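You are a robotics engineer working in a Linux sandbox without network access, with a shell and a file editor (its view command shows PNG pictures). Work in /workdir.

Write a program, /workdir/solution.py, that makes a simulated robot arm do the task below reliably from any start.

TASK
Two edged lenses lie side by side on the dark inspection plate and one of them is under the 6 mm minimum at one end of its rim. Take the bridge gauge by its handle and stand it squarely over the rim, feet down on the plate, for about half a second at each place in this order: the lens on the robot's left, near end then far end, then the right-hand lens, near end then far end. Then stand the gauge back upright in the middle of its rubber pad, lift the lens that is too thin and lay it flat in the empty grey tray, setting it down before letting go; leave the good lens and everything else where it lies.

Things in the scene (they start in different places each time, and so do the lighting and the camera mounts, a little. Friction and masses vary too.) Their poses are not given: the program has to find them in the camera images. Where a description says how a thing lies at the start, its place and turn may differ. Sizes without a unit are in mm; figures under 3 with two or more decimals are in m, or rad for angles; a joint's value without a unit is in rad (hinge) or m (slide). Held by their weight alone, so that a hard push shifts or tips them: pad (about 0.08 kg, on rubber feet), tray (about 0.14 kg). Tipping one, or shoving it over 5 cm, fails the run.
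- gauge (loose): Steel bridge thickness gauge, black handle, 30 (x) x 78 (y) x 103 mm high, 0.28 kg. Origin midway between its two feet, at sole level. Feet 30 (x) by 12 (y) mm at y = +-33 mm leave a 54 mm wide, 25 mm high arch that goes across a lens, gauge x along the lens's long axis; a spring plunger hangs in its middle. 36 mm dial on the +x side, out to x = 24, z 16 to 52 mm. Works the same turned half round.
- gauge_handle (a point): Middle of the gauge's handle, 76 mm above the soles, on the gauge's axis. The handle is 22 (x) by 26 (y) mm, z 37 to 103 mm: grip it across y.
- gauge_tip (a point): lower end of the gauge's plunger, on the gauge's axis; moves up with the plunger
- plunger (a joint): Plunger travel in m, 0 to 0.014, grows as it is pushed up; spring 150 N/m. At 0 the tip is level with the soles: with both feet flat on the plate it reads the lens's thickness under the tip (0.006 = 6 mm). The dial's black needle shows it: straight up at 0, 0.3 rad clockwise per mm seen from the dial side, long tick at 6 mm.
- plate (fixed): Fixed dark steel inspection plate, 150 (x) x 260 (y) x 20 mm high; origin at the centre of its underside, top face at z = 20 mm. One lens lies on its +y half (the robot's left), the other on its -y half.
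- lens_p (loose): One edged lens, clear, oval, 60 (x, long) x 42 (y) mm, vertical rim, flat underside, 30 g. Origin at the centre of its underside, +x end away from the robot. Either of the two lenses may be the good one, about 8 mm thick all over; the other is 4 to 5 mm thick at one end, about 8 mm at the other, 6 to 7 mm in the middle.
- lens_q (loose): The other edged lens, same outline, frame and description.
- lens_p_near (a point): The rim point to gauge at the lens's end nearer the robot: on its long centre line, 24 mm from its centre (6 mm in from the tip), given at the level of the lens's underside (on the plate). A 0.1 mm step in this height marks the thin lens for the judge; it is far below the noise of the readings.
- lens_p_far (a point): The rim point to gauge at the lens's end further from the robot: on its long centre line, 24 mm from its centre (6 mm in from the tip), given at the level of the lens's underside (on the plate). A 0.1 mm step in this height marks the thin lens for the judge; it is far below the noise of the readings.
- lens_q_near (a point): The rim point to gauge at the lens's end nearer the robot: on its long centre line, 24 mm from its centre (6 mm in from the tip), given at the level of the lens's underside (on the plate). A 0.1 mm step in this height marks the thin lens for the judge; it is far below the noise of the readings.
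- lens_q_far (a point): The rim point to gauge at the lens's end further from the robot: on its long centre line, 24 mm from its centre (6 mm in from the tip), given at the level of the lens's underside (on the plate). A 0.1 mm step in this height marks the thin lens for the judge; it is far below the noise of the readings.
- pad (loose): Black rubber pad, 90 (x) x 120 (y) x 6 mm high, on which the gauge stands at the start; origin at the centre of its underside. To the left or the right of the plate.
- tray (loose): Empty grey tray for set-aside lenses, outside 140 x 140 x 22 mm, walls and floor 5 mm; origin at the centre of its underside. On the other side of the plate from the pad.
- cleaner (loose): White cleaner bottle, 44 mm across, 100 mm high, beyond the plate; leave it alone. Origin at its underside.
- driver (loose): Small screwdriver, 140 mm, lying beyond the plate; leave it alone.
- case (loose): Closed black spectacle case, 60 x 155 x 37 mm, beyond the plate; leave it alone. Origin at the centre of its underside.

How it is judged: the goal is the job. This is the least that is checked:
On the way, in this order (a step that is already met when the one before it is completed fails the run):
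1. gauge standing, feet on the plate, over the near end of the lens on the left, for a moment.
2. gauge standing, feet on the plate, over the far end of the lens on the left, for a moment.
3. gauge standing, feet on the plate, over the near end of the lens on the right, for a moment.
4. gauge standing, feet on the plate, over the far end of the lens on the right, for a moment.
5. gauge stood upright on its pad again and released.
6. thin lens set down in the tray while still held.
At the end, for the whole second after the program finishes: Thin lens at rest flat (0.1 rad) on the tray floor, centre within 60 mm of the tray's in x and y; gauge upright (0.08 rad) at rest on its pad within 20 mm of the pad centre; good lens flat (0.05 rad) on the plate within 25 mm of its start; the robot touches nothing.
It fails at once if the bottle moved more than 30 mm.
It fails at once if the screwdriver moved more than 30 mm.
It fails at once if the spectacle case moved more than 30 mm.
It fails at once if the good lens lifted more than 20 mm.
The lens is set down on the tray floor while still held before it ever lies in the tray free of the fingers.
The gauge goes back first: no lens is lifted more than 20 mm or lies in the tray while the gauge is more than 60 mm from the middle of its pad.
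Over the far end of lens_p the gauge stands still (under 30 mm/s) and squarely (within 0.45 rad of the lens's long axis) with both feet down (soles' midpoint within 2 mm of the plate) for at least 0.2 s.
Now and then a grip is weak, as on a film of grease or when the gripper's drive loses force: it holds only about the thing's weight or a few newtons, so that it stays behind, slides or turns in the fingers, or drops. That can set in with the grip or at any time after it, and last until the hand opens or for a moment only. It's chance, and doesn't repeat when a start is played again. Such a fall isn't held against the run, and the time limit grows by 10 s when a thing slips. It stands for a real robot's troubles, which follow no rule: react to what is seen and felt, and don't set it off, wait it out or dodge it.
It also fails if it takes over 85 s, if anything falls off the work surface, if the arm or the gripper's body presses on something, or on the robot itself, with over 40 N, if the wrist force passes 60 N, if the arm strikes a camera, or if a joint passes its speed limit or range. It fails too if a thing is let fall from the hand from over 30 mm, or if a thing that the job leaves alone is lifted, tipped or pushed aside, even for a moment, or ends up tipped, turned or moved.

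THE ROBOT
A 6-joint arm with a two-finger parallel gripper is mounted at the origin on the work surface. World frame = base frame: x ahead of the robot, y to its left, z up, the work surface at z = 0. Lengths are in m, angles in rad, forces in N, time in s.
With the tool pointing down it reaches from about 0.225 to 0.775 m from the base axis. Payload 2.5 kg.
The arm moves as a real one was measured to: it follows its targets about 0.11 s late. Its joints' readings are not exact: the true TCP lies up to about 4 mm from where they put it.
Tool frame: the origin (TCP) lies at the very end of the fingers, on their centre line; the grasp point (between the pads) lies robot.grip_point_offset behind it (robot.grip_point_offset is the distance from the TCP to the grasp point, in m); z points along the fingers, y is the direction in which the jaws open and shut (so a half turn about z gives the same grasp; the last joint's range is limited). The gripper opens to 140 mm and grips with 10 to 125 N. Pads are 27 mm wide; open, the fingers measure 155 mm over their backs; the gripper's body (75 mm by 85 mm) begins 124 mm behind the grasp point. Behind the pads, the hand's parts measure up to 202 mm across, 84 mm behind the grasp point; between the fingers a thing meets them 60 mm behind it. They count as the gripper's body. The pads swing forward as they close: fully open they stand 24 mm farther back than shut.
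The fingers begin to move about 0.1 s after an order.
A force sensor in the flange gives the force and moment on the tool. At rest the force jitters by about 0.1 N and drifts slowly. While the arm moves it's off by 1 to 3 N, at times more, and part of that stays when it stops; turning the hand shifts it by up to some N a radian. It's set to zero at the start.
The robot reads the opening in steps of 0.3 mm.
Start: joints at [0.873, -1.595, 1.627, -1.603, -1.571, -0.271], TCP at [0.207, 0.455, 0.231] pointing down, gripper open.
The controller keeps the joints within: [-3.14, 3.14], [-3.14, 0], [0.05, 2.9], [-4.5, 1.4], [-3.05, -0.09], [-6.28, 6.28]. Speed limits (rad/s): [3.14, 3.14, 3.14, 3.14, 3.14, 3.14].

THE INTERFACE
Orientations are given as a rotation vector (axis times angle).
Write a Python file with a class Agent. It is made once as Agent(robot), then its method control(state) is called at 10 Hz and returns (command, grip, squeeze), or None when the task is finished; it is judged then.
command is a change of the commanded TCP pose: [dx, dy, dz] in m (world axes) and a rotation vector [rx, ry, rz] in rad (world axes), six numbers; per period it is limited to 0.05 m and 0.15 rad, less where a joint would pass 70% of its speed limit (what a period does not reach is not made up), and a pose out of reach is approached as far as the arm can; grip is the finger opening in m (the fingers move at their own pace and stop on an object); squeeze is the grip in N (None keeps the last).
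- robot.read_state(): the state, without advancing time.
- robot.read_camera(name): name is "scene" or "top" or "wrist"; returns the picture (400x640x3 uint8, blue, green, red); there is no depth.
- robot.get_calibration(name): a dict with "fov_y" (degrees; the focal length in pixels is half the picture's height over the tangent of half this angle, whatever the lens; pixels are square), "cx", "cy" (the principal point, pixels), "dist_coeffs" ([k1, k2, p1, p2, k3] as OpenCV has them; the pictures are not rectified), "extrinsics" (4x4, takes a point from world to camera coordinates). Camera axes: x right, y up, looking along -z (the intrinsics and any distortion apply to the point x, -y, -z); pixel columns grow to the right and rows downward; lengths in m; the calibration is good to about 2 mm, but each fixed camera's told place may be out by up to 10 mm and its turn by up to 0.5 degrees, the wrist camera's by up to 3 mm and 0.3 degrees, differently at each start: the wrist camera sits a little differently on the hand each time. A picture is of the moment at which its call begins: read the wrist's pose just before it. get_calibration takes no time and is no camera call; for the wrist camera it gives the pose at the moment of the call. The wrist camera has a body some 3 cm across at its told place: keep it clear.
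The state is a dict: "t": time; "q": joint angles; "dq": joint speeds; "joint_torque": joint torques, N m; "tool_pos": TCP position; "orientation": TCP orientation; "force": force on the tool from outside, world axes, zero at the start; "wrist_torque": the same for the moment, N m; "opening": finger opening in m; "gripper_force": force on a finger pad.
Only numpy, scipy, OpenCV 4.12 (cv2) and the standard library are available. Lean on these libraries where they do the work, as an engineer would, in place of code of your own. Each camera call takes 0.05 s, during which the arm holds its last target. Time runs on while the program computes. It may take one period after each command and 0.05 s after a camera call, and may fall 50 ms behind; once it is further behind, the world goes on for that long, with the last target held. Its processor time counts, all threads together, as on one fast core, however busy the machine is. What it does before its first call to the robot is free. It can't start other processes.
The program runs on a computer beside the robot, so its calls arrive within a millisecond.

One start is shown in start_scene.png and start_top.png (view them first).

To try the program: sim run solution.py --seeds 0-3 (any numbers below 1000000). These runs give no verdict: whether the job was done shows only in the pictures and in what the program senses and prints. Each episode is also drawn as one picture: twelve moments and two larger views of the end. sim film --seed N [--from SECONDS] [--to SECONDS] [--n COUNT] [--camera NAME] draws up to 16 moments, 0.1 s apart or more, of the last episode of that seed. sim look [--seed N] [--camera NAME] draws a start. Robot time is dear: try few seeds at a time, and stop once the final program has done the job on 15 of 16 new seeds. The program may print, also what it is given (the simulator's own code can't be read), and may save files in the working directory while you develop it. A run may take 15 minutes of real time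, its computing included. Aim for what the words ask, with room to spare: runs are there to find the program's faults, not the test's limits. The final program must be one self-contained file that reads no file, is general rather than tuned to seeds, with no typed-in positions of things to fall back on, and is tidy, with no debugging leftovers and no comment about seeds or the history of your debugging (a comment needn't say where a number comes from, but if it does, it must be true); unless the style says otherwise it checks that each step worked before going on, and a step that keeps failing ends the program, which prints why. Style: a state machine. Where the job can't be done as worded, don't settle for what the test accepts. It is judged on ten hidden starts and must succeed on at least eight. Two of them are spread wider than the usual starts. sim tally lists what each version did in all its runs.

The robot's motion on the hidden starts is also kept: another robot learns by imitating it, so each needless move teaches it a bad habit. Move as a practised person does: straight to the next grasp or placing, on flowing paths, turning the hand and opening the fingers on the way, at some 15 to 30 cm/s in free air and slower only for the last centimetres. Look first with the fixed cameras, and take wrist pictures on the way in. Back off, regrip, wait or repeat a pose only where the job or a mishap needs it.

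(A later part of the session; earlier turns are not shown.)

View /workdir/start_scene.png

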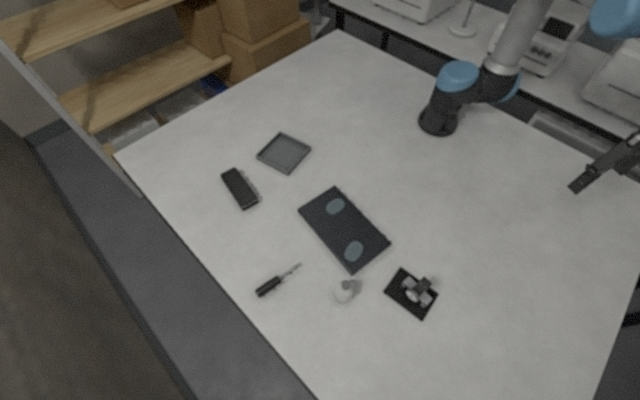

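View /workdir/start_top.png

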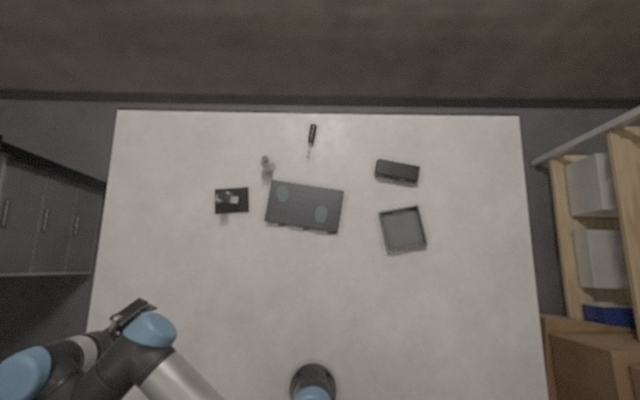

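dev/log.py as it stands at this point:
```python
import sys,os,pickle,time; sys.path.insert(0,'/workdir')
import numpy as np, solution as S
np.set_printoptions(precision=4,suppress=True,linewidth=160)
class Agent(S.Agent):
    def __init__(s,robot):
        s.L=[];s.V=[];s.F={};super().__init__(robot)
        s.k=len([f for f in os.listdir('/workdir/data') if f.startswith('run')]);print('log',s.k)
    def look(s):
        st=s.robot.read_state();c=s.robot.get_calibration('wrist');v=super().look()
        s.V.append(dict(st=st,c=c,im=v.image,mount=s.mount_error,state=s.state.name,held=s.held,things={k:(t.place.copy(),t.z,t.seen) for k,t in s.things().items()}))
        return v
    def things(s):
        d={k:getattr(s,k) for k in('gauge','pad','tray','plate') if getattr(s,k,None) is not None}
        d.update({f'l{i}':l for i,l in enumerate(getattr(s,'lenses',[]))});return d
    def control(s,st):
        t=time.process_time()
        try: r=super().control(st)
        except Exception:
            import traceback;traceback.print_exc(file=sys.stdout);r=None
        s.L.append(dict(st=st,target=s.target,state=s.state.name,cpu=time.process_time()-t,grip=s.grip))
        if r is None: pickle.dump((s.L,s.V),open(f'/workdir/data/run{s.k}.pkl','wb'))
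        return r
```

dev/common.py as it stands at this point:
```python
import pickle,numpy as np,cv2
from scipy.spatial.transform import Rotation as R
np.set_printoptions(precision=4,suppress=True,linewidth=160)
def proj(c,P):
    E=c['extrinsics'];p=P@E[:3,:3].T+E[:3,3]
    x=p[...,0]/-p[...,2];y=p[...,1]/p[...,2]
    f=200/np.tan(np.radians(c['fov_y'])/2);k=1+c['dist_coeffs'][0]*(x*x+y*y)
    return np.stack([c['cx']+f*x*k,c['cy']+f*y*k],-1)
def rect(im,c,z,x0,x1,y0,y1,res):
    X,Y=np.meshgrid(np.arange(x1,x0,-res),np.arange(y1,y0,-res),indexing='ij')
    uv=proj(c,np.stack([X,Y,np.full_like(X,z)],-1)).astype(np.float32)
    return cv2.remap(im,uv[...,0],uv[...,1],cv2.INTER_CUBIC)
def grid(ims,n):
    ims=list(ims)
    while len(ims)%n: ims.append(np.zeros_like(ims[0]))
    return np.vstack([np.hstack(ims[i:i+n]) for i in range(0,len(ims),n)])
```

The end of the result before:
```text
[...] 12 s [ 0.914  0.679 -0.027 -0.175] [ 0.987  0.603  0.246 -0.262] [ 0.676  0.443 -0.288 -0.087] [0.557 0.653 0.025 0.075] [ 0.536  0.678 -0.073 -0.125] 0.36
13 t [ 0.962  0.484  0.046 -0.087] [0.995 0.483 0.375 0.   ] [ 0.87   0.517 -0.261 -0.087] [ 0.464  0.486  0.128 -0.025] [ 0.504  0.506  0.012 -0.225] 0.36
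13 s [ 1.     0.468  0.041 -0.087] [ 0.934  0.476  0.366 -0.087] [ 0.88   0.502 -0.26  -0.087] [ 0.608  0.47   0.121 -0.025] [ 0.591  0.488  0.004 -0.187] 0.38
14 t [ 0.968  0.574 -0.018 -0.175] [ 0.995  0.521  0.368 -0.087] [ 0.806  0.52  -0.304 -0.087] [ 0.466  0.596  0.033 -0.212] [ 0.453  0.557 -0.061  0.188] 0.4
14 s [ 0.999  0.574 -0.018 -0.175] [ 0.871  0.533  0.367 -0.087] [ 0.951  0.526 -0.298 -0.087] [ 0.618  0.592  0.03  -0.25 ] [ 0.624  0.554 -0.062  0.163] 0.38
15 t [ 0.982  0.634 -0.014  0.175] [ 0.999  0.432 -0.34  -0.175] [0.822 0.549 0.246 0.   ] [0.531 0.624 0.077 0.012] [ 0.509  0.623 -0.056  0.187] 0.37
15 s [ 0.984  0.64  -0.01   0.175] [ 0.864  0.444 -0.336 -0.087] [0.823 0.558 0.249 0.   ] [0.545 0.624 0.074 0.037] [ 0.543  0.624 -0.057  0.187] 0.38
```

```bash
cd /workdir; sim run dev/log.py --seeds 2; cat > dev/tr.py <<'E'
import sys
from common import *
L,V=pickle.load(open(f'data/run{sys.argv[1]}.pkl','rb'))
a,b=(float(sys.argv[2]),float(sys.argv[3])) if len(sys.argv)>2 else (0,999)
for l in L:
    s=l['st']
    if a<=s['t']<=b: print(f"{s['t']:5.2f} {l['state'][:9]:9s}",' '.join(f'{x*1e3:6.1f}' for x in s['tool_pos']),f"|{l['target'][2,3]*1e3:6.1f}|",' '.join(f'{x:5.1f}' for x in s['force']),'|',' '.join(f'{x:5.2f}' for x in s['wrist_torque']),f"| {s['opening']*1e3:5.1f} {s['gripper_force']:4.1f} {l['cpu']*1e3:3.0f}")
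E
python3 dev/tr.py 0
```

```text
seed 2: ran (28.77 s, 0.17 s of it while the program computed)
  peaks (forces smoothed over 0.04 s; joint_speed as a share of its limit): {'wrist_N': 17.71, 'joint_speed': 0.5}
  printed:
    log 0
    mount [-0.0024  0.0004  0.      0.0013] 0.7168713212013245
    lens 0.5551127791404724 0.5664230592532795 0.07367626932804938 -0.2620329251994329
    lens 0.5658285021781921 0.5414659421910558 -0.1024151978358722 -0.33703292519943295
    grip [-0.0004  0.0002] 0.31772446632385254
    (array([-0.003 , -0.0005, -0.0519,  0.0001]), 0.36215922236442566) (np.float64(0.007200000000000008), np.float32(0.15718651))
       hand [-0.0033 -0.0006 -0.0688 -0.0001] 0.36374226212501526
       hand [ 0.0027 -0.0008  0.0406  0.0001] 0.3983837962150574
       hand [-0.0004 -0.0035 -0.0388 -0.0005] 0.35712864995002747
       hand [-0.0015 -0.0019 -0.0481 -0.0001] 0.4554462432861328
       hand [-0.0024 -0.0006 -0.0519  0.0002] 0.4986615478992462
       hand [ 0.0014  0.0004  0.0094 -0.0001] 0.4056577980518341
       hand [-0.0014 -0.0016 -0.0444  0.    ] 0.4123791456222534
       hand [-0.0013 -0.002  -0.0425  0.0001] 0.48792022466659546
       hand [-0.001  -0.002  -0.0369  0.    ] 0.45777949690818787
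    plate error -0.0004129409426029129
    dial 0.007133333333333341 0.16563344 [ 0.0064 -0.0025  0.0631 -0.0004] 0.35567140579223633 [ 0.0017 -0.0006 -0.0026  0.0102  0.0618  0.    ]
       hand [ 0.0006 -0.0025 -0.0131 -0.0002] 0.376610666513443
       hand [-0.0016 -0.002  -0.0488 -0.0002] 0.3618347644805908
    plate error -0.0006672128204538164
    dial 0.006800000000000007 0.24064451 [ 0.0009 -0.003  -0.0112 -0.0002] 0.35482028126716614 [ 0.0028  0.0002 -0.0035 -0.0023 -0.0115  0.0073]
       hand [ 0.0071 -0.0014  0.0894 -0.0003] 0.36251604557037354
       hand [-0.0008 -0.0011 -0.0244  0.0002] 0.3622507154941559
       hand [-0.0011 -0.0009 -0.0275  0.0001] 0.36148521304130554
       hand [-0.0006 -0.0025 -0.0294 -0.0001] 0.38409924507141113
    plate error -0.0002088061927742746
    dial 0.007400000000000008 0.14429146 [0.0059 0.0008 0.0737 0.0001] 0.33238139748573303 [ 0.0005 -0.      0.0008  0.0247  0.0691  0.    ]
       hand [ 0.0048 -0.0003  0.0538  0.0002] 0.3367919623851776
       hand [ 0.0057 -0.0013  0.065   0.0001] 0.3430109918117523
    plate error -0.0005171024273633723
    dial 0.006800000000000007 0.21519858 [-0.0003 -0.0015 -0.0219  0.0003] 0.3634491264820099 [ 0.0015 -0.0001 -0.0019 -0.0074 -0.0211  0.0017]
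       hand [-0.0006 -0.0011 -0.03    0.0003] 0.38561928272247314
       hand [-0.0009 -0.0013 -0.0312  0.0002] 0.37226325273513794
       hand [-0.0016 -0.0003 -0.0319  0.0003] 0.34119316935539246
       hand [-0.0012 -0.0014 -0.0375 -0.0001] 0.36127424240112305
       hand [-0.0001 -0.0036 -0.0406  0.0002] 0.4230372905731201
       hand [-0.0002 -0.0011 -0.0181  0.0005] 0.4603332579135895
    pad error -0.0004096927522363597
    finger touch 0.014259140981409874
    tray error -0.0010276669798444547
seed 2 drawn, picture: /workdir/pics/film_18_2.png
1 run
 0.00 REACH_GAU  207.0  455.2  231.2 | 230.6|   0.0   0.0   0.0 | -0.00  0.00  0.00 | 140.0  0.0 198
 0.38 REACH_GAU  207.6  454.8  231.1 | 228.8|  -0.2   0.3  -0.4 |  0.03  0.05  0.00 | 140.0  0.0   0
 0.47 REACH_GAU  211.1  452.8  230.4 | 225.7|  -0.2   1.2  -0.2 |  0.05  0.08  0.00 | 117.6  0.0   0
 0.57 REACH_GAU  219.8  447.8  228.5 | 221.4|  -1.0   1.1   0.6 |  0.06  0.08 -0.00 |  92.5  0.0   0
 0.68 REACH_GAU  234.2  439.5  225.5 | 216.5|  -1.0   1.1  -0.9 |  0.07  0.11  0.01 |  67.8  0.0   0
 0.78 REACH_GAU  253.8  428.2  221.3 | 211.5|  -0.7  -1.0   0.9 |  0.05  0.07 -0.01 |  60.0  0.0   0
 0.88 REACH_GAU  276.5  415.0  216.6 | 206.5|   1.3  -0.9   0.7 |  0.04 -0.03 -0.01 |  60.0  0.0   0
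 0.97 REACH_GAU  299.9  401.4  211.7 | 201.6|  -0.5   0.3   2.4 |  0.05 -0.07 -0.00 |  60.0  0.0   0
 1.07 REACH_GAU  323.3  387.8  206.7 | 196.6|  -0.7  -1.4   0.9 |  0.09 -0.11 -0.00 |  60.0  0.0   0
 1.18 REACH_GAU  346.8  374.2  201.8 | 191.6|  -1.6  -1.0  -0.2 |  0.12 -0.15 -0.01 |  60.0  0.0   0
 1.27 REACH_GAU  370.3  360.5  196.8 | 186.7|  -1.3  -1.9   0.9 |  0.14 -0.20 -0.00 |  60.0  0.0   0
 1.38 REACH_GAU  393.7  346.9  191.9 | 181.7|  -0.1  -1.8  -1.3 |  0.16 -0.26 -0.02 |  60.0  0.0   0
 1.48 REACH_GAU  417.2  333.2  186.9 | 176.8|  -0.1  -0.5  -2.4 |  0.18 -0.32 -0.02 |  60.0  0.0   0
 1.57 REACH_GAU  440.7  319.6  182.0 | 171.8|  -1.1   0.6   0.6 |  0.17 -0.39 -0.01 |  60.0  0.0   0
 1.68 REACH_GAU  464.1  305.9  177.0 | 166.3|  -0.5  -0.4  -0.4 |  0.18 -0.45 -0.02 |  60.0  0.0  59
 1.82 REACH_GAU  490.1  290.7  171.0 | 157.7|  -1.2   0.1  -0.5 |  0.27 -0.30 -0.05 |  60.0  0.0   0
 1.93 REACH_GAU  508.1  280.8  165.9 | 144.5|  -2.3  -0.9   0.7 |  0.16 -0.50 -0.01 |  60.0  0.0   0
 2.02 REACH_GAU  526.5  270.5  157.0 | 127.5|  -0.7  -0.4   0.4 |  0.10 -0.61 -0.01 |  60.0  0.0  32
 2.17 REACH_GAU  542.7  261.0  142.0 | 110.0|  -0.6  -0.3   1.6 |  0.13 -0.50 -0.02 |  60.0  0.0   0
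 2.27 REACH_GAU  548.8  257.7  127.3 |  95.0|   0.5  -1.4   0.4 |  0.07 -0.66  0.01 |  60.0  0.0   0
 2.38 REACH_GAU  550.5  256.6  110.5 |  82.8|  -1.1  -1.0  -0.2 |  0.10 -0.62 -0.01 |  60.0  0.0  34
 2.52 REACH_GAU  550.5  256.6   93.6 |  73.3|  -0.9  -0.8   0.7 |  0.12 -0.55 -0.02 |  60.0  0.0   0
 2.62 REACH_GAU  550.5  256.7   83.3 |  66.5|  -0.6  -1.8   0.4 |  0.12 -0.57 -0.00 |  60.0  0.0   0
 2.73 REACH_GAU  550.3  256.8   73.9 |  62.7|   0.5  -0.5  -0.2 |  0.12 -0.56 -0.01 |  60.0  0.0   0
 2.83 REACH_GAU  550.2  256.8   67.2 |  61.0|  -1.6  -1.2  -0.7 |  0.12 -0.58 -0.02 |  60.0  0.0   0
 2.92 GRIP_GAUG  550.2  256.9   63.2 |  61.0|  -1.1  -0.3  -0.9 |  0.13 -0.58 -0.01 |  60.0  0.0   0
 3.02 GRIP_GAUG  550.2  256.9   61.4 |  61.0|  -0.5  -1.4  -0.8 |  0.13 -0.57 -0.02 |  60.0  0.0   1
 3.12 GRIP_GAUG  550.2  256.9   61.1 |  61.0|  -0.8  -1.3  -0.4 |  0.13 -0.57 -0.02 |  37.6  0.0   0
 3.23 GRIP_GAUG  550.3  257.1   61.2 |  61.0|  -0.5  -0.7   1.7 |  0.37 -0.45 -0.09 |  25.1 40.1   0
 3.33 STAND_GAU  550.3  257.1   61.2 |  64.4|  -0.4  -0.7   2.2 |  0.36 -0.42 -0.10 |  25.1 40.1  63
 3.48 STAND_GAU  550.1  256.9   61.6 |  74.2|  -0.7  -1.6  -3.3 |  0.16 -0.88 -0.00 |  25.1 39.6   0
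 3.58 STAND_GAU  549.9  256.8   65.4 |  86.3|  -0.3  -0.8  -3.5 |  0.18 -0.88 -0.01 |  25.1 39.6  54
 3.73 STAND_GAU  550.1  256.8   75.6 |  92.9|  -1.5  -1.5  -4.1 |  0.19 -0.87 -0.02 |  25.1 39.6   0
 3.83 STAND_GAU  550.2  255.3   85.0 |  96.4|  -0.9   0.5  -2.2 |  0.33 -0.83 -0.06 |  25.1 39.6   0
 3.92 STAND_GAU  550.2  247.8   91.8 |  97.7|  -0.2   0.3  -1.7 |  0.28 -0.85 -0.05 |  25.1 39.6  45
 4.08 STAND_GAU  549.7  234.4   96.1 |  98.3|   1.3  -0.8  -3.2 |  0.31 -0.83 -0.03 |  25.1 39.6   1
 4.17 STAND_GAU  549.2  225.7   97.2 |  98.7|  -2.4  -0.6  -2.6 |  0.32 -0.80 -0.00 |  25.1 39.6   0
 4.28 STAND_GAU  548.7  217.6   97.9 |  98.9|   0.6  -0.4  -2.3 |  0.42 -0.75 -0.01 |  25.1 39.6  61
 4.42 STAND_GAU  548.2  209.6   98.4 |  99.1|  -0.7  -0.2  -2.9 |  0.56 -0.72 -0.00 |  25.1 39.6   1
 4.53 STAND_GAU  547.8  203.9   98.6 |  99.2|  -1.2  -0.1  -2.1 |  0.61 -0.63 -0.01 |  25.1 39.6   0
 4.62 STAND_GAU  547.3  198.0   98.7 |  99.2|  -0.1  -1.0  -2.7 |  0.68 -0.53 -0.00 |  25.1 39.6  33
 4.78 STAND_GAU  546.8  191.6   98.9 |  99.2|   2.4   0.0  -3.7 |  0.77 -0.48  0.02 |  25.1 39.6   0
 4.88 STAND_GAU  546.5  186.6   98.8 |  99.2|   1.3  -0.4  -2.7 |  0.81 -0.36  0.01 |  25.1 39.6   0
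 4.97 STAND_GAU  546.0  181.4   98.8 |  99.2|  -0.4   0.1  -4.4 |  0.83 -0.26 -0.00 |  25.1 39.6  37
 5.12 STAND_GAU  545.5  175.4   98.9 |  99.2|   0.9  -0.2  -3.5 |  0.91 -0.22  0.02 |  25.1 39.6   0
 5.22 STAND_GAU  545.1  170.8   98.8 |  99.2|   0.4   0.6  -3.7 |  0.88 -0.05  0.01 |  25.1 39.6   0
 5.33 STAND_GAU  544.6  165.7   98.8 |  99.2|   0.8   1.0  -3.2 |  0.87  0.05 -0.00 |  25.1 39.6  28
 5.47 STAND_GAU  544.1  159.8   98.9 |  99.2|   0.9   0.9  -3.2 |  0.91  0.09  0.02 |  25.1 39.6   0
 5.58 STAND_GAU  543.8  155.2   98.8 |  99.2|  -0.6   2.4  -2.7 |  0.84  0.24  0.02 |  25.1 39.6   0
 5.67 STAND_GAU  543.3  149.9   98.8 |  99.1|   0.7   0.8  -3.3 |  0.80  0.36  0.00 |  25.1 39.6  37
 5.83 STAND_GAU  542.7  143.7   98.8 |  99.0|   0.4   1.8  -2.5 |  0.84  0.38  0.05 |  25.1 39.6   0
 5.92 STAND_GAU  542.3  138.7   98.7 |  98.8|  -1.2   0.4  -2.5 |  0.72  0.52  0.03 |  25.1 39.6   0
 6.03 STAND_GAU  541.8  132.8   98.5 |  98.5|  -0.0   2.2  -2.5 |  0.62  0.61  0.02 |  25.1 39.6  37
 6.17 STAND_GAU  541.3  125.6   98.4 |  97.9|   0.2   3.2  -2.5 |  0.64  0.62  0.05 |  25.1 39.6   0
 6.28 STAND_GAU  540.9  119.5   98.0 |  96.9|  -0.4   0.2  -3.5 |  0.49  0.74  0.02 |  25.1 39.6   0
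 6.38 STAND_GAU  540.4  111.7   97.3 |  94.7|  -1.0   3.1  -3.3 |  0.39  0.79  0.04 |  25.1 39.6  29
 6.53 STAND_GAU  539.9  100.8   96.1 |  90.9|  -0.0   2.1  -3.4 |  0.46  0.78  0.08 |  25.1 39.6   0
 6.62 STAND_GAU  539.5   91.1   94.0 |  84.9|  -1.5   0.6  -2.7 |  0.12  0.83  0.01 |  25.1 39.6   0
 6.72 STAND_GAU  539.4   82.4   90.2 |  80.0|  -0.2   2.0  -3.3 | -0.04  0.84 -0.03 |  25.1 39.6   0
 6.83 STAND_GAU  539.2   78.3   84.8 |  77.7|  -0.3   1.1  -2.2 |  0.04  0.85 -0.02 |  25.1 39.6   0
 6.92 STAND_GAU  539.2   77.6   80.2 |  76.7|  -0.7   1.9  -2.1 |  0.15  0.81  0.02 |  25.1 39.6   0
 7.03 STAND_GAU  539.2   77.5   77.7 |  75.7|  -0.8   2.1  -2.1 |  0.18  0.75  0.03 |  25.1 39.6   0
 7.12 STAND_GAU  539.2   77.5   76.5 |  74.7|  -1.1   1.7  -1.6 |  0.16  0.77  0.03 |  25.1 39.6   0
 7.22 STAND_GAU  539.2   77.5   75.4 |  73.7|  -1.9   1.8  -1.5 |  0.17  0.78  0.04 |  25.1 39.6   0
 7.33 READ_DIAL  539.5   77.4   74.8 |  74.8|  -3.6   1.7   6.3 |  0.06  0.73 -0.00 |  25.1 40.5   0
 7.42 READ_DIAL  539.9   77.4   74.8 |  74.8|  -3.6   2.1   7.3 |  0.06  0.69  0.01 |  25.1 40.8   0
 7.53 READ_DIAL  539.6   77.5   74.9 |  74.8|  -1.5   2.2   1.7 |  0.11  0.53  0.04 |  25.1 40.2   0
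 7.62 READ_DIAL  539.6   77.5   74.9 |  74.8|  -1.6   2.2   0.7 |  0.12  0.37  0.04 |  25.1 40.1  59
 7.78 READ_DIAL  539.6   77.5   74.9 |  74.8|  -1.0   2.1   0.8 |  0.11  0.37  0.04 |  25.1 40.1   0
 7.88 STAND_GAU  539.6   77.5   74.9 |  78.1|  -1.4   1.8   0.8 |  0.11  0.36  0.04 |  25.1 40.1   0
 7.97 STAND_GAU  539.3   77.5   75.3 |  86.7|  -1.5   1.6  -2.0 |  0.11  0.66  0.02 |  25.1 39.7   0
 8.07 STAND_GAU  539.2   77.5   78.8 |  91.0|  -1.7   2.3  -2.1 |  0.14  0.79  0.03 |  25.1 39.6  55
 8.22 STAND_GAU  541.3   77.2   86.6 |  92.2|  -2.7   1.2  -3.7 |  0.16  1.04  0.02 |  25.1 39.6   0
 8.32 STAND_GAU  549.1   76.0   90.2 |  91.7|  -2.0   1.8  -3.0 |  0.15  0.97  0.02 |  25.1 39.6   0
 8.43 STAND_GAU  561.5   73.9   91.6 |  89.4|   0.1   0.7  -2.7 |  0.12  0.82  0.01 |  25.1 39.6  65
 8.57 STAND_GAU  574.8   71.5   90.9 |  83.5|  -1.7   1.1  -4.1 |  0.15  0.91  0.03 |  25.1 39.6   1
 8.68 STAND_GAU  581.8   69.8   88.4 |  78.6|  -0.2   2.2  -2.1 |  0.11  0.68  0.02 |  25.1 39.6   1
 8.78 STAND_GAU  585.0   68.7   83.3 |  76.3|  -0.3   0.8  -3.4 |  0.12  0.76  0.01 |  25.1 39.6   0
 8.88 STAND_GAU  585.4   68.3   78.7 |  75.3|  -0.3   1.5  -3.3 |  0.17  0.86  0.01 |  25.1 39.6   0
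 8.97 STAND_GAU  585.3   68.0   76.2 |  74.3|  -0.3   1.6  -2.7 |  0.18  0.80  0.01 |  25.1 39.6   1
 9.07 STAND_GAU  585.4   67.9   75.0 |  73.3|  -1.3   1.9  -2.1 |  0.18  0.80  0.02 |  25.1 39.6   0
 9.18 READ_DIAL  585.8   67.9   74.5 |  74.5|  -2.8   1.6   6.9 |  0.05  0.74 -0.01 |  25.1 40.6   0
 9.28 READ_DIAL  586.1   67.8   74.5 |  74.5|  -2.6   1.4   7.4 |  0.06  0.71 -0.01 |  25.1 40.9   0
 9.38 READ_DIAL  585.8   67.9   74.6 |  74.5|  -1.1   1.5   1.2 |  0.15  0.49  0.04 |  25.1 40.2   0
 9.47 READ_DIAL  585.8   67.9   74.7 |  74.5|  -0.6   1.5   0.8 |  0.18  0.32  0.06 |  25.1 40.1  86
 9.62 READ_DIAL  585.8   67.9   74.7 |  74.5|  -0.8   1.3   1.2 |  0.17  0.30  0.06 |  25.1 40.1   0
 9.72 STAND_GAU  585.8   67.9   74.7 |  77.9|  -0.7   1.3   0.5 |  0.17  0.31  0.06 |  25.1 40.1   3
 9.82 STAND_GAU  585.4   67.9   75.0 |  86.8|  -0.9   1.1  -3.2 |  0.16  0.77  0.02 |  25.1 39.7   0
 9.93 STAND_GAU  585.2   67.8   78.5 |  93.2|  -1.6   0.6  -4.7 |  0.17  0.87  0.02 |  25.1 39.6  63
10.07 STAND_GAU  584.6   66.2   87.1 |  96.9|  -0.5   2.2  -4.0 |  0.32  0.81  0.07 |  25.1 39.6   0
10.18 STAND_GAU  581.3   58.6   92.2 |  98.8|  -0.4   3.0  -2.8 |  0.37  0.74  0.09 |  25.1 39.6   0
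10.28 STAND_GAU  574.9   43.7   96.1 |  99.2|  -0.1   2.3  -3.2 |  0.32  0.74  0.08 |  25.1 39.6  48
10.43 STAND_GAU  564.6   20.2   98.5 |  99.2|  -0.2   3.0  -3.2 |  0.50  0.68  0.11 |  25.1 39.6   1
10.53 STAND_GAU  555.6   -0.3   98.8 |  99.1|  -0.5   2.3  -3.4 |  0.23  0.82  0.02 |  25.1 39.6   0
10.62 STAND_GAU  546.2  -21.5   98.8 |  98.3|  -0.2   1.8  -3.7 |  0.18  0.85 -0.02 |  25.1 39.6  58
10.78 STAND_GAU  536.5  -43.2   98.7 |  96.8|   0.2   2.9  -2.8 |  0.43  0.72  0.07 |  25.1 39.6   0
10.88 STAND_GAU  530.0  -57.8   97.9 |  94.3|  -1.6   1.7  -2.9 |  0.24  0.81  0.02 |  25.1 39.6   0
10.97 STAND_GAU  523.7  -71.8   96.3 |  90.0|  -0.5   1.7  -1.9 |  0.23  0.82  0.00 |  25.1 39.6  47
11.12 STAND_GAU  517.8  -84.9   93.3 |  83.3|  -0.7   2.6  -1.7 |  0.35  0.75  0.05 |  25.1 39.6   0
11.22 STAND_GAU  514.9  -91.4   89.2 |  78.4|  -0.9   0.6  -1.8 |  0.19  0.83 -0.01 |  25.1 39.6   0
11.32 STAND_GAU  513.5  -94.3   83.3 |  76.0|  -1.6   0.4  -3.0 |  0.24  0.85 -0.01 |  25.1 39.6   0
11.43 STAND_GAU  513.2  -94.9   78.6 |  75.0|  -1.0   1.8  -2.0 |  0.32  0.73  0.03 |  25.1 39.6   0
11.53 STAND_GAU  513.2  -95.0   76.1 |  74.0|  -0.6   1.3  -2.5 |  0.30  0.67  0.04 |  25.1 39.6   0
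11.62 READ_DIAL  513.3  -95.1   75.0 |  75.0|  -1.5   1.6   3.4 |  0.17  0.61 -0.01 |  25.1 40.3   0
11.72 READ_DIAL  513.8  -95.2   75.0 |  75.0|  -2.2   1.6   6.5 |  0.36  0.59  0.02 |  25.1 40.7   0
11.82 READ_DIAL  513.5  -95.1   75.0 |  75.0|  -0.7   1.2   1.4 |  0.31  0.49  0.02 |  25.1 40.0   0
11.93 READ_DIAL  513.5  -95.1   75.1 |  75.0|  -0.2   1.1   0.9 |  0.26  0.39  0.01 |  25.1 40.0  68
12.07 READ_DIAL  513.5  -95.1   75.1 |  75.0|  -0.3   1.1   0.6 |  0.26  0.37  0.01 |  25.1 40.0   0
12.18 STAND_GAU  513.5  -95.1   75.1 |  78.3|  -0.1   1.5   0.9 |  0.26  0.37  0.00 |  25.1 40.0   1
12.28 STAND_GAU  513.3  -95.0   75.5 |  86.7|  -0.3   0.7  -2.1 |  0.23  0.66  0.01 |  25.1 39.7   1
12.38 STAND_GAU  513.2  -95.0   79.0 |  91.0|  -0.6   1.8  -3.3 |  0.28  0.78  0.01 |  25.1 39.7  48
12.53 STAND_GAU  515.1  -95.7   86.6 |  92.2|  -1.4   1.0  -3.9 |  0.35  0.99  0.02 |  25.1 39.6   1
12.62 STAND_GAU  522.6  -98.3   90.2 |  91.7|  -2.6   1.0  -2.0 |  0.35  0.92  0.04 |  25.1 39.6   0
12.72 STAND_GAU  534.4 -102.6   91.7 |  89.5|   0.6   0.8  -2.1 |  0.28  0.77  0.02 |  25.1 39.6  58
12.88 STAND_GAU  547.1 -107.1   90.9 |  83.6|  -2.0   2.7  -2.4 |  0.33  0.88  0.03 |  25.1 39.6   1
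12.97 STAND_GAU  554.2 -109.7   88.5 |  78.8|  -0.5   1.4  -2.6 |  0.21  0.65  0.02 |  25.1 39.6   0
13.07 STAND_GAU  557.6 -110.8   83.4 |  76.5|   0.1   1.0  -2.7 |  0.26  0.72  0.01 |  25.1 39.6   0
13.18 STAND_GAU  558.2 -111.1   79.0 |  75.5|  -1.2   1.2  -2.1 |  0.28  0.80  0.02 |  25.1 39.6   0
13.28 STAND_GAU  558.4 -111.2   76.5 |  74.5|  -1.2   2.1  -1.5 |  0.26  0.82  0.01 |  25.1 39.7   0
13.38 STAND_GAU  558.4 -111.2   75.2 |  73.5|  -0.8   1.4  -1.7 |  0.27  0.78  0.01 |  25.1 39.7   0
13.47 READ_DIAL  558.8 -111.3   74.7 |  74.7|  -2.6   1.5   6.5 |  0.30  0.58  0.01 |  25.1 40.6   0
13.57 READ_DIAL  559.1 -111.4   74.7 |  74.7|  -3.2   1.8   7.7 |  0.36  0.59  0.03 |  25.1 40.9   0
13.68 READ_DIAL  558.8 -111.3   74.8 |  74.7|  -0.8   1.5   1.7 |  0.26  0.45  0.02 |  25.1 40.0   0
13.78 READ_DIAL  558.8 -111.3   74.8 |  74.7|  -0.1   1.8   1.1 |  0.22  0.31  0.00 |  25.1 40.0  68
13.93 READ_DIAL  558.8 -111.3   74.8 |  74.7|   0.0   1.7   0.7 |  0.22  0.30  0.00 |  25.1 40.0   0
14.03 PARK_GAUG  558.8 -111.3   74.8 |  78.2|  -0.3   1.6   0.8 |  0.21  0.30  0.00 |  25.1 40.0   1
14.12 PARK_GAUG  558.5 -111.2   75.2 |  87.3|  -0.4   1.4  -2.8 |  0.23  0.66  0.01 |  25.1 39.7   0
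14.22 PARK_GAUG  558.3 -111.0   78.9 |  93.6|  -1.0   1.4  -3.8 |  0.21  0.79  0.01 |  25.1 39.6  39
14.38 PARK_GAUG  558.4 -108.9   87.5 |  97.2|  -0.2  -0.3  -3.8 |  0.11  0.84 -0.04 |  25.1 39.6   0
14.47 PARK_GAUG  558.6 -100.0   92.7 |  98.9|  -0.8  -0.5  -2.8 |  0.05  0.78 -0.06 |  25.1 39.6   0
14.57 PARK_GAUG  558.9  -82.7   96.4 |  99.2|  -1.7   1.2  -2.5 |  0.09  0.78 -0.03 |  25.1 39.6  39
14.72 PARK_GAUG  559.1  -55.5   98.5 |  99.2|  -0.8  -0.5  -2.4 | -0.11  0.81 -0.09 |  25.1 39.6   0
14.82 PARK_GAUG  559.4  -31.3   98.8 |  99.2|  -1.1   0.6  -3.2 |  0.17  0.81 -0.02 |  25.1 39.6   0
14.93 PARK_GAUG  559.7   -3.9   98.8 |  99.2|  -2.9   1.9  -3.0 |  0.17  0.83  0.02 |  25.1 39.6  34
15.07 PARK_GAUG  559.8   27.7   98.8 |  99.2|  -1.1  -0.8  -2.8 | -0.20  0.85 -0.07 |  25.1 39.6   0
15.18 PARK_GAUG  560.1   52.2   98.8 |  99.2|  -2.3   1.9  -3.1 |  0.01  0.85 -0.00 |  25.1 39.6   0
15.28 PARK_GAUG  560.4   79.5   98.8 |  99.2|  -2.7   1.5  -3.2 | -0.01  0.86  0.01 |  25.1 39.6  41
15.43 PARK_GAUG  560.3  111.0   98.8 |  99.2|  -0.8  -0.1  -2.8 | -0.36  0.86 -0.08 |  25.1 39.6   0
15.53 PARK_GAUG  560.1  135.0   98.8 |  99.2|  -2.2  -0.7  -3.8 | -0.17  0.84  0.00 |  25.1 39.6   0
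15.62 PARK_GAUG  559.7  160.7   98.8 |  98.7|  -1.5   0.9  -2.4 | -0.13  0.83  0.03 |  25.1 39.6  42
15.78 PARK_GAUG  559.2  187.8   98.7 |  97.2|  -1.2   0.5  -2.8 | -0.42  0.83 -0.04 |  25.1 39.6   0
15.88 PARK_GAUG  559.1  206.0   98.1 |  94.2|  -1.7   1.7  -2.2 | -0.22  0.81  0.02 |  25.1 39.6   0
15.97 PARK_GAUG  558.9  223.9   96.6 |  88.5|  -0.5   1.1  -2.7 | -0.18  0.79  0.03 |  25.1 39.6  41
16.12 PARK_GAUG  558.7  241.1   93.0 |  79.1|  -1.7   0.9  -2.7 | -0.31  0.77 -0.01 |  25.1 39.6   1
16.23 PARK_GAUG  558.8  249.0   87.5 |  71.2|  -1.3   1.4  -2.1 | -0.04  0.77  0.07 |  25.1 39.6   0
16.32 PARK_GAUG  558.5  251.6   79.0 |  66.1|  -1.1   2.1  -2.5 | -0.19  0.83  0.02 |  25.1 39.6   0
16.43 PARK_GAUG  558.4  252.0   71.4 |  63.7|  -0.9   1.9  -3.4 | -0.26  0.85  0.01 |  25.1 39.6   0
16.52 PARK_GAUG  558.3  252.1   66.4 |  62.7|  -1.1   0.7  -3.3 | -0.25  0.82  0.01 |  25.1 39.6   0
16.62 PARK_GAUG  558.3  252.2   63.6 |  61.7|  -2.1   2.1  -3.2 | -0.26  0.83  0.02 |  25.1 39.6   0
16.73 PARK_GAUG  558.3  252.2   62.3 |  60.7|  -1.9   1.1  -3.1 | -0.25  0.81  0.02 |  25.1 39.6   0
16.82 PARK_GAUG  558.3  252.2   61.3 |  59.7|  -2.3   1.1  -2.9 | -0.24  0.81  0.02 |  25.1 39.6   0
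16.93 PARK_GAUG  558.7  252.2   60.8 |  60.8|  -4.5  -0.0   6.4 | -0.29  0.95  0.00 |  25.1 40.6   0
17.02 PARK_GAUG  558.9  252.3   60.7 |  60.8|  -5.7  -0.5   8.4 | -0.41  1.40  0.01 |  25.1 41.0   0
17.12 REACH_LEN  558.7  252.3   60.7 |  64.2|  -1.8   1.0  -0.4 | -0.17  0.54  0.02 |  47.5  0.0   0
17.23 REACH_LEN  558.6  252.2   61.4 |  74.1|  -1.8   1.6  -0.6 | -0.18  0.55  0.02 |  60.0  0.0   0
17.32 REACH_LEN  558.5  252.2   65.3 |  90.8|  -1.8   2.2  -0.9 | -0.19  0.57  0.02 |  60.0  0.0   0
17.43 REACH_LEN  558.5  252.2   75.2 | 109.6|  -1.4   1.9  -2.1 | -0.20  0.56  0.02 |  60.0  0.0   0
17.52 REACH_LEN  558.7  252.3   91.0 | 121.9|  -2.0   2.3  -0.6 | -0.19  0.56  0.01 |  60.0  0.0   0
17.62 REACH_LEN  558.9  252.0  108.2 | 129.1|  -1.1   1.0   1.2 | -0.15  0.50  0.02 |  60.0  0.0   0
17.73 REACH_LEN  558.8  249.4  120.8 | 131.8|  -2.1   2.0  -0.2 | -0.04  0.50  0.04 |  60.0  0.0   0
17.82 REACH_LEN  558.3  239.9  128.1 | 132.0|  -0.7   3.3   0.5 | -0.04  0.52  0.04 |  60.0  0.0   0
17.93 REACH_LEN  557.7  225.9  131.2 | 131.7|  -2.9   1.2   0.1 | -0.24  0.51  0.01 |  60.0  0.0   1
18.02 REACH_LEN  557.2  213.6  131.8 | 130.9|  -2.5  -0.2   1.0 | -0.26  0.50  0.00 |  60.0  0.0   0
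18.12 REACH_LEN  556.8  203.7  131.6 | 129.6|  -1.7   1.9   0.0 | -0.27  0.47 -0.00 |  60.0  0.0   0
18.23 REACH_LEN  556.5  195.1  130.8 | 128.0|  -0.8   1.1  -0.0 | -0.28  0.43 -0.01 |  60.0  0.0   0
18.32 REACH_LEN  556.2  187.4  129.5 | 126.1|  -1.3   1.4   0.7 | -0.29  0.41 -0.01 |  60.0  0.0   0
18.43 REACH_LEN  555.9  180.2  127.9 | 123.9|  -2.5   1.3   1.0 | -0.29  0.38  0.00 |  60.0  0.0   0
18.52 REACH_LEN  555.6  173.5  126.0 | 121.4|  -1.7   2.3  -2.3 | -0.30  0.33 -0.01 |  60.0  0.0  21
18.68 REACH_LEN  555.4  166.3  123.6 | 118.7|  -2.2   0.3   0.6 | -0.25  0.34  0.01 |  60.0  0.0   0
18.77 REACH_LEN  555.4  161.2  121.3 | 115.7|  -1.7   2.8  -0.2 | -0.29  0.27 -0.01 |  60.0  0.0   0
18.88 REACH_LEN  555.4  155.5  118.7 | 112.4|  -2.4   0.6  -1.1 | -0.30  0.22 -0.01 |  60.0  0.0  19
19.02 REACH_LEN  555.4  149.2  115.2 | 108.8|  -3.2   0.6  -1.2 | -0.26  0.22  0.00 |  60.0  0.0   0
19.12 REACH_LEN  555.5  144.5  112.3 | 105.1|  -1.7  -0.4   0.4 | -0.27  0.17 -0.01 |  60.0  0.0   0
19.23 REACH_LEN  555.6  139.3  108.8 | 101.3|  -2.0  -0.2   0.7 | -0.26  0.14  0.00 |  60.0  0.0  18
19.38 REACH_LEN  555.7  133.2  104.6 |  97.4|  -2.4   1.0  -1.1 | -0.19  0.10 -0.03 |  60.0  0.0   0
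19.48 REACH_LEN  555.8  128.3  101.3 |  93.3|  -2.8  -0.0  -0.1 | -0.20  0.08 -0.02 |  60.0  0.0   1
19.57 REACH_LEN  555.9  122.7   97.4 |  88.9|  -2.4  -0.6  -0.8 | -0.18  0.05 -0.02 |  60.0  0.0  18
19.73 REACH_LEN  555.9  116.0   92.7 |  84.2|  -2.2  -1.3   0.7 | -0.12  0.04 -0.02 |  60.0  0.0   0
19.82 REACH_LEN  556.0  110.3   88.9 |  78.5|  -1.7  -0.3   0.3 | -0.11  0.02 -0.01 |  60.0  0.0   0
19.93 REACH_LEN  556.0  103.5   84.0 |  70.6|  -3.0  -0.1  -0.2 | -0.08  0.00 -0.02 |  60.0  0.0  14
20.07 REACH_LEN  556.0   94.8   77.3 |  58.9|  -2.1  -0.9   1.1 | -0.00 -0.01 -0.03 |  60.0  0.0   0
20.18 REACH_LEN  556.1   87.0   69.8 |  47.1|  -0.6  -0.4  -0.1 |  0.01 -0.02 -0.02 |  60.0  0.0   0
20.27 REACH_LEN  556.0   78.9   58.9 |  36.9|  -1.2  -0.6  -0.0 | -0.03 -0.02 -0.01 |  60.0  0.0  20
20.43 REACH_LEN  555.8   72.9   45.9 |  29.3|  -1.7  -1.2   1.1 |  0.00 -0.02 -0.01 |  60.0  0.0   0
20.52 REACH_LEN  555.7   71.7   37.4 |  24.4|  -2.2  -1.2  -1.0 |  0.00 -0.01 -0.02 |  60.0  0.0   0
20.62 REACH_LEN  555.7   71.4   30.0 |  22.0|  -2.0  -0.6  -0.7 |  0.01 -0.01 -0.01 |  60.0  0.0   0
20.73 REACH_LEN  555.7   71.4   25.0 |  21.0|  -1.1  -0.7  -0.4 |  0.01 -0.02 -0.02 |  60.0  0.0   0
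20.82 REACH_LEN  555.7   71.4   22.3 |  20.0|  -2.2  -1.0   0.4 |  0.01 -0.01 -0.01 |  60.0  0.0   0
20.93 REACH_LEN  555.8   71.4   21.0 |  19.0|  -1.6  -0.6   0.4 |  0.01 -0.01 -0.03 |  60.0  0.0   0
21.02 REACH_LEN  555.8   71.4   20.0 |  18.0|  -1.2  -0.0   0.3 |  0.01 -0.02 -0.00 |  60.0  0.0   1
21.12 REACH_LEN  555.8   71.4   19.0 |  17.0|  -1.5  -0.6   0.2 |  0.01 -0.01 -0.01 |  60.0  0.0   0
21.23 REACH_LEN  555.8   71.4   18.0 |  16.0|  -2.3  -0.7   0.3 |  0.01 -0.01 -0.02 |  60.0  0.0   0
21.32 REACH_LEN  555.8   71.4   17.0 |  15.0|  -1.4  -0.5   0.2 |  0.01 -0.01 -0.02 |  60.0  0.0   0
21.43 REACH_LEN  555.8   71.4   16.0 |  14.0|  -1.3  -0.5  -0.0 |  0.02 -0.00 -0.01 |  60.0  0.0   0
21.52 REACH_LEN  555.8   71.4   15.0 |  13.0|  -1.5  -0.8   0.2 |  0.02 -0.01 -0.02 |  60.0  0.0   0
21.62 GRIP_LENS  555.9   71.4   14.3 |  17.3|  -7.8  -0.2  15.5 |  0.12  2.37 -0.04 |  60.0  7.7   1
21.73 GRIP_LENS  555.8   71.4   14.5 |  17.3|  -1.1  -1.0  -0.6 |  0.02 -0.03 -0.02 |  60.0  0.0   0
21.82 GRIP_LENS  555.9   71.3   16.6 |  17.3|  -0.0  -2.2   1.0 | -0.04 -0.17 -0.01 |  40.0 20.7   0
21.93 LAY_LENS   555.8   71.4   17.2 |  20.7|  -1.2  -1.5  -0.8 |  0.03 -0.00 -0.01 |  40.0 20.4   1
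22.02 LAY_LENS   555.7   71.4   17.9 |  30.3|  -1.2  -2.3  -0.8 |  0.04 -0.01 -0.00 |  40.0 20.4   0
22.12 LAY_LENS   555.5   71.4   21.8 |  38.7|  -1.1  -0.8  -0.6 |  0.02  0.01 -0.01 |  40.0 20.4   0
22.23 LAY_LENS   555.4   70.0   30.0 |  44.0|  -0.8  -0.3  -0.7 |  0.12 -0.03 -0.02 |  40.0 20.4   0
22.32 LAY_LENS   554.0   62.7   38.0 |  46.7|  -0.9  -0.2   0.8 |  0.18 -0.05 -0.01 |  40.0 20.4   1
22.43 LAY_LENS   550.6   47.2   43.4 |  47.3|  -1.7  -0.7  -0.3 |  0.16 -0.05 -0.01 |  40.0 20.4   0
22.52 LAY_LENS   545.8   25.1   46.2 |  47.3|  -1.0  -0.1  -0.1 |  0.07 -0.03 -0.02 |  40.0 20.4   0
22.62 LAY_LENS   540.4    1.3   47.1 |  47.3|  -1.3  -2.2   1.4 | -0.06  0.01 -0.02 |  40.0 20.4   0
22.73 LAY_LENS   535.7  -19.3   47.2 |  47.3|  -2.3  -0.7  -0.0 | -0.03 -0.00 -0.00 |  40.0 20.4   0
22.82 LAY_LENS   531.7  -37.0   47.3 |  47.3|  -1.4  -0.7  -0.6 | -0.01  0.00 -0.02 |  40.0 20.4   0
22.93 LAY_LENS   528.2  -52.8   47.3 |  47.3|  -2.3  -1.2  -0.7 | -0.01  0.01 -0.02 |  40.0 20.4   0
23.02 LAY_LENS   524.9  -67.3   47.2 |  47.3|  -2.9  -1.2   0.5 | -0.00 -0.01 -0.00 |  40.0 20.4   0
23.12 LAY_LENS   521.8  -81.0   47.2 |  47.3|  -3.0  -0.9   0.7 |  0.00 -0.01 -0.01 |  40.0 20.4   1
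23.23 LAY_LENS   518.9  -94.1   47.2 |  47.3|  -1.2  -0.5  -0.2 |  0.00 -0.02 -0.01 |  40.0 20.4   0
23.32 LAY_LENS   516.1 -106.7   47.2 |  47.3|  -2.2   0.5  -0.7 |  0.01 -0.01 -0.02 |  40.0 20.4   0
23.43 LAY_LENS   513.3 -118.9   47.2 |  47.3|  -2.2  -0.2   0.1 |  0.01 -0.02  0.00 |  40.0 20.4   0
23.52 LAY_LENS   510.6 -131.0   47.2 |  47.3|  -3.3   1.0   0.1 |  0.01 -0.01 -0.01 |  40.0 20.4   0
23.62 LAY_LENS   508.0 -142.8   47.2 |  47.3|  -1.7   1.3  -0.5 | -0.00 -0.02 -0.01 |  40.0 20.4   0
23.73 LAY_LENS   505.4 -154.6   47.2 |  47.3|  -2.0   0.3  -0.0 |  0.02 -0.02  0.01 |  40.0 20.4   1
23.82 LAY_LENS   502.7 -166.3   47.2 |  47.3|  -1.7   0.1   0.9 |  0.01 -0.00  0.00 |  40.0 20.4   0
23.93 LAY_LENS   500.1 -178.0   47.2 |  47.3|  -2.7   0.0  -1.5 | -0.00 -0.02 -0.01 |  40.0 20.4   0
24.02 LAY_LENS   497.5 -189.8   47.2 |  47.3|  -3.0   0.9  -0.9 |  0.00 -0.00 -0.01 |  40.0 20.4   0
24.12 LAY_LENS   494.8 -201.7   47.2 |  47.3|  -0.7   1.8  -0.0 |  0.01 -0.01 -0.00 |  40.0 20.4   0
24.23 LAY_LENS   492.1 -213.9   47.2 |  47.3|  -1.0   1.1   1.1 |  0.01 -0.01 -0.00 |  40.0 20.4   0
24.32 LAY_LENS   489.3 -226.3   47.2 |  47.3|  -1.7   1.9   0.0 | -0.00 -0.01 -0.00 |  40.0 20.4   0
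24.43 LAY_LENS   486.5 -239.2   47.2 |  47.3|  -2.1   1.7  -0.1 |  0.01 -0.01  0.01 |  40.0 20.4   0
24.52 LAY_LENS   483.5 -252.6   47.2 |  47.3|  -2.0   0.1  -0.3 |  0.01 -0.01  0.02 |  40.0 20.4   5
24.68 LAY_LENS   479.8 -268.6   47.2 |  47.3|  -0.9   1.7  -1.1 |  0.14 -0.04  0.02 |  40.0 20.4   0
24.77 LAY_LENS   476.9 -282.1   47.2 |  47.3|  -0.3   2.5  -0.8 |  0.05 -0.03  0.01 |  40.0 20.4   0
24.88 LAY_LENS   473.3 -298.5   47.3 |  47.1|  -0.6   2.7   0.2 |  0.05 -0.02  0.02 |  40.0 20.4   4
25.02 LAY_LENS   468.4 -320.0   47.2 |  46.1|  -0.6   4.5  -1.8 |  0.21 -0.05  0.02 |  40.0 20.4   0
25.12 LAY_LENS   464.4 -338.8   47.0 |  43.6|  -0.7   2.7  -0.8 |  0.02 -0.02  0.02 |  40.0 20.4   0
25.23 LAY_LENS   460.0 -358.4   45.8 |  38.6|  -0.7   2.0  -0.5 | -0.04  0.00  0.02 |  40.0 20.4   4
25.38 LAY_LENS   455.4 -378.1   42.7 |  30.0|  -1.6   2.5   0.3 |  0.11 -0.05  0.02 |  40.0 20.4   0
25.48 LAY_LENS   453.0 -389.3   37.9 |  19.7|  -2.4   0.9   1.0 | -0.10  0.01  0.02 |  40.0 20.4   0
25.57 LAY_LENS   451.5 -395.6   29.7 |  12.1|  -0.9   0.4   0.6 | -0.11  0.03  0.02 |  40.0 20.4   4
25.73 LAY_LENS   451.0 -397.0   18.9 |   7.1|  -1.4   1.6   0.1 | -0.01 -0.01  0.02 |  40.0 20.4   0
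25.82 LAY_LENS   451.1 -397.0   12.6 |   4.8|  -1.1   1.4   0.0 |  0.02 -0.00  0.01 |  40.0 20.4   0
25.93 LAY_LENS   451.0 -397.0    7.7 |   3.8|   0.3   1.3  -0.2 |  0.02  0.00  0.01 |  40.0 20.4   0
26.02 LAY_LENS   451.0 -397.0    5.0 |   2.8|  -0.2   1.7   0.1 |  0.02 -0.01  0.01 |  40.0 20.4   0
26.12 LAY_LENS   451.1 -397.0    3.8 |   1.8|  -0.5   0.9  -0.1 |  0.02 -0.00 -0.00 |  40.0 20.4   0
26.23 LAY_LENS   451.1 -397.0    2.7 |   0.8|  -0.9   1.2   0.2 |  0.02 -0.00  0.01 |  40.0 20.4   0
26.32 LAY_LENS   451.1 -397.1    1.7 |  -0.2|  -1.4   1.2  -0.3 |  0.01 -0.01  0.02 |  40.0 20.4   1
26.43 LAY_LENS   451.3 -397.2    1.2 |   1.2|  -3.7   4.2  13.7 |  1.29  0.85  0.05 |  40.0 23.0   1
26.52 LAY_LENS   451.4 -397.4    1.3 |   1.2|  -2.6   3.3  11.4 |  0.98  0.59  0.04 |  40.0 22.6   0
26.62 WITHDRAW   451.1 -397.1    1.1 |   4.6|  -1.1   0.6  -0.0 |  0.02 -0.01  0.02 |  59.3  0.0   2
26.73 WITHDRAW   451.1 -397.0    1.8 |  14.4|  -1.8   0.3  -1.0 |  0.01 -0.01  0.01 |  60.0  0.0   0
26.82 WITHDRAW   451.0 -396.9    5.8 |  28.4|  -1.3   1.1   0.0 |  0.02 -0.01  0.04 |  60.0  0.0   0
26.93 WITHDRAW   451.0 -396.9   15.1 |  40.2|  -1.9   1.5  -1.8 | -0.00 -0.01  0.01 |  60.0  0.0   0
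27.02 WITHDRAW   451.1 -397.1   27.9 |  49.4|  -0.9   1.1  -1.7 |  0.00  0.00  0.01 |  60.0  0.0   0
27.12 WITHDRAW   451.2 -397.2   39.5 |  55.9|  -0.9   2.2  -1.2 | -0.00 -0.00  0.02 |  60.0  0.0   0
27.23 WITHDRAW   451.2 -397.2   48.8 |  59.6|   0.4   1.1  -1.1 |  0.01 -0.01  0.02 |  60.0  0.0   0
27.32 WITHDRAW   451.2 -397.2   55.3 |  61.2|  -1.2   1.7  -0.0 | -0.00 -0.01  0.02 |  60.0  0.0   0
27.43 WITHDRAW   451.2 -397.2   59.1 |  61.2|  -1.4   1.1  -0.0 |  0.02  0.00  0.02 |  60.0  0.0   5
```

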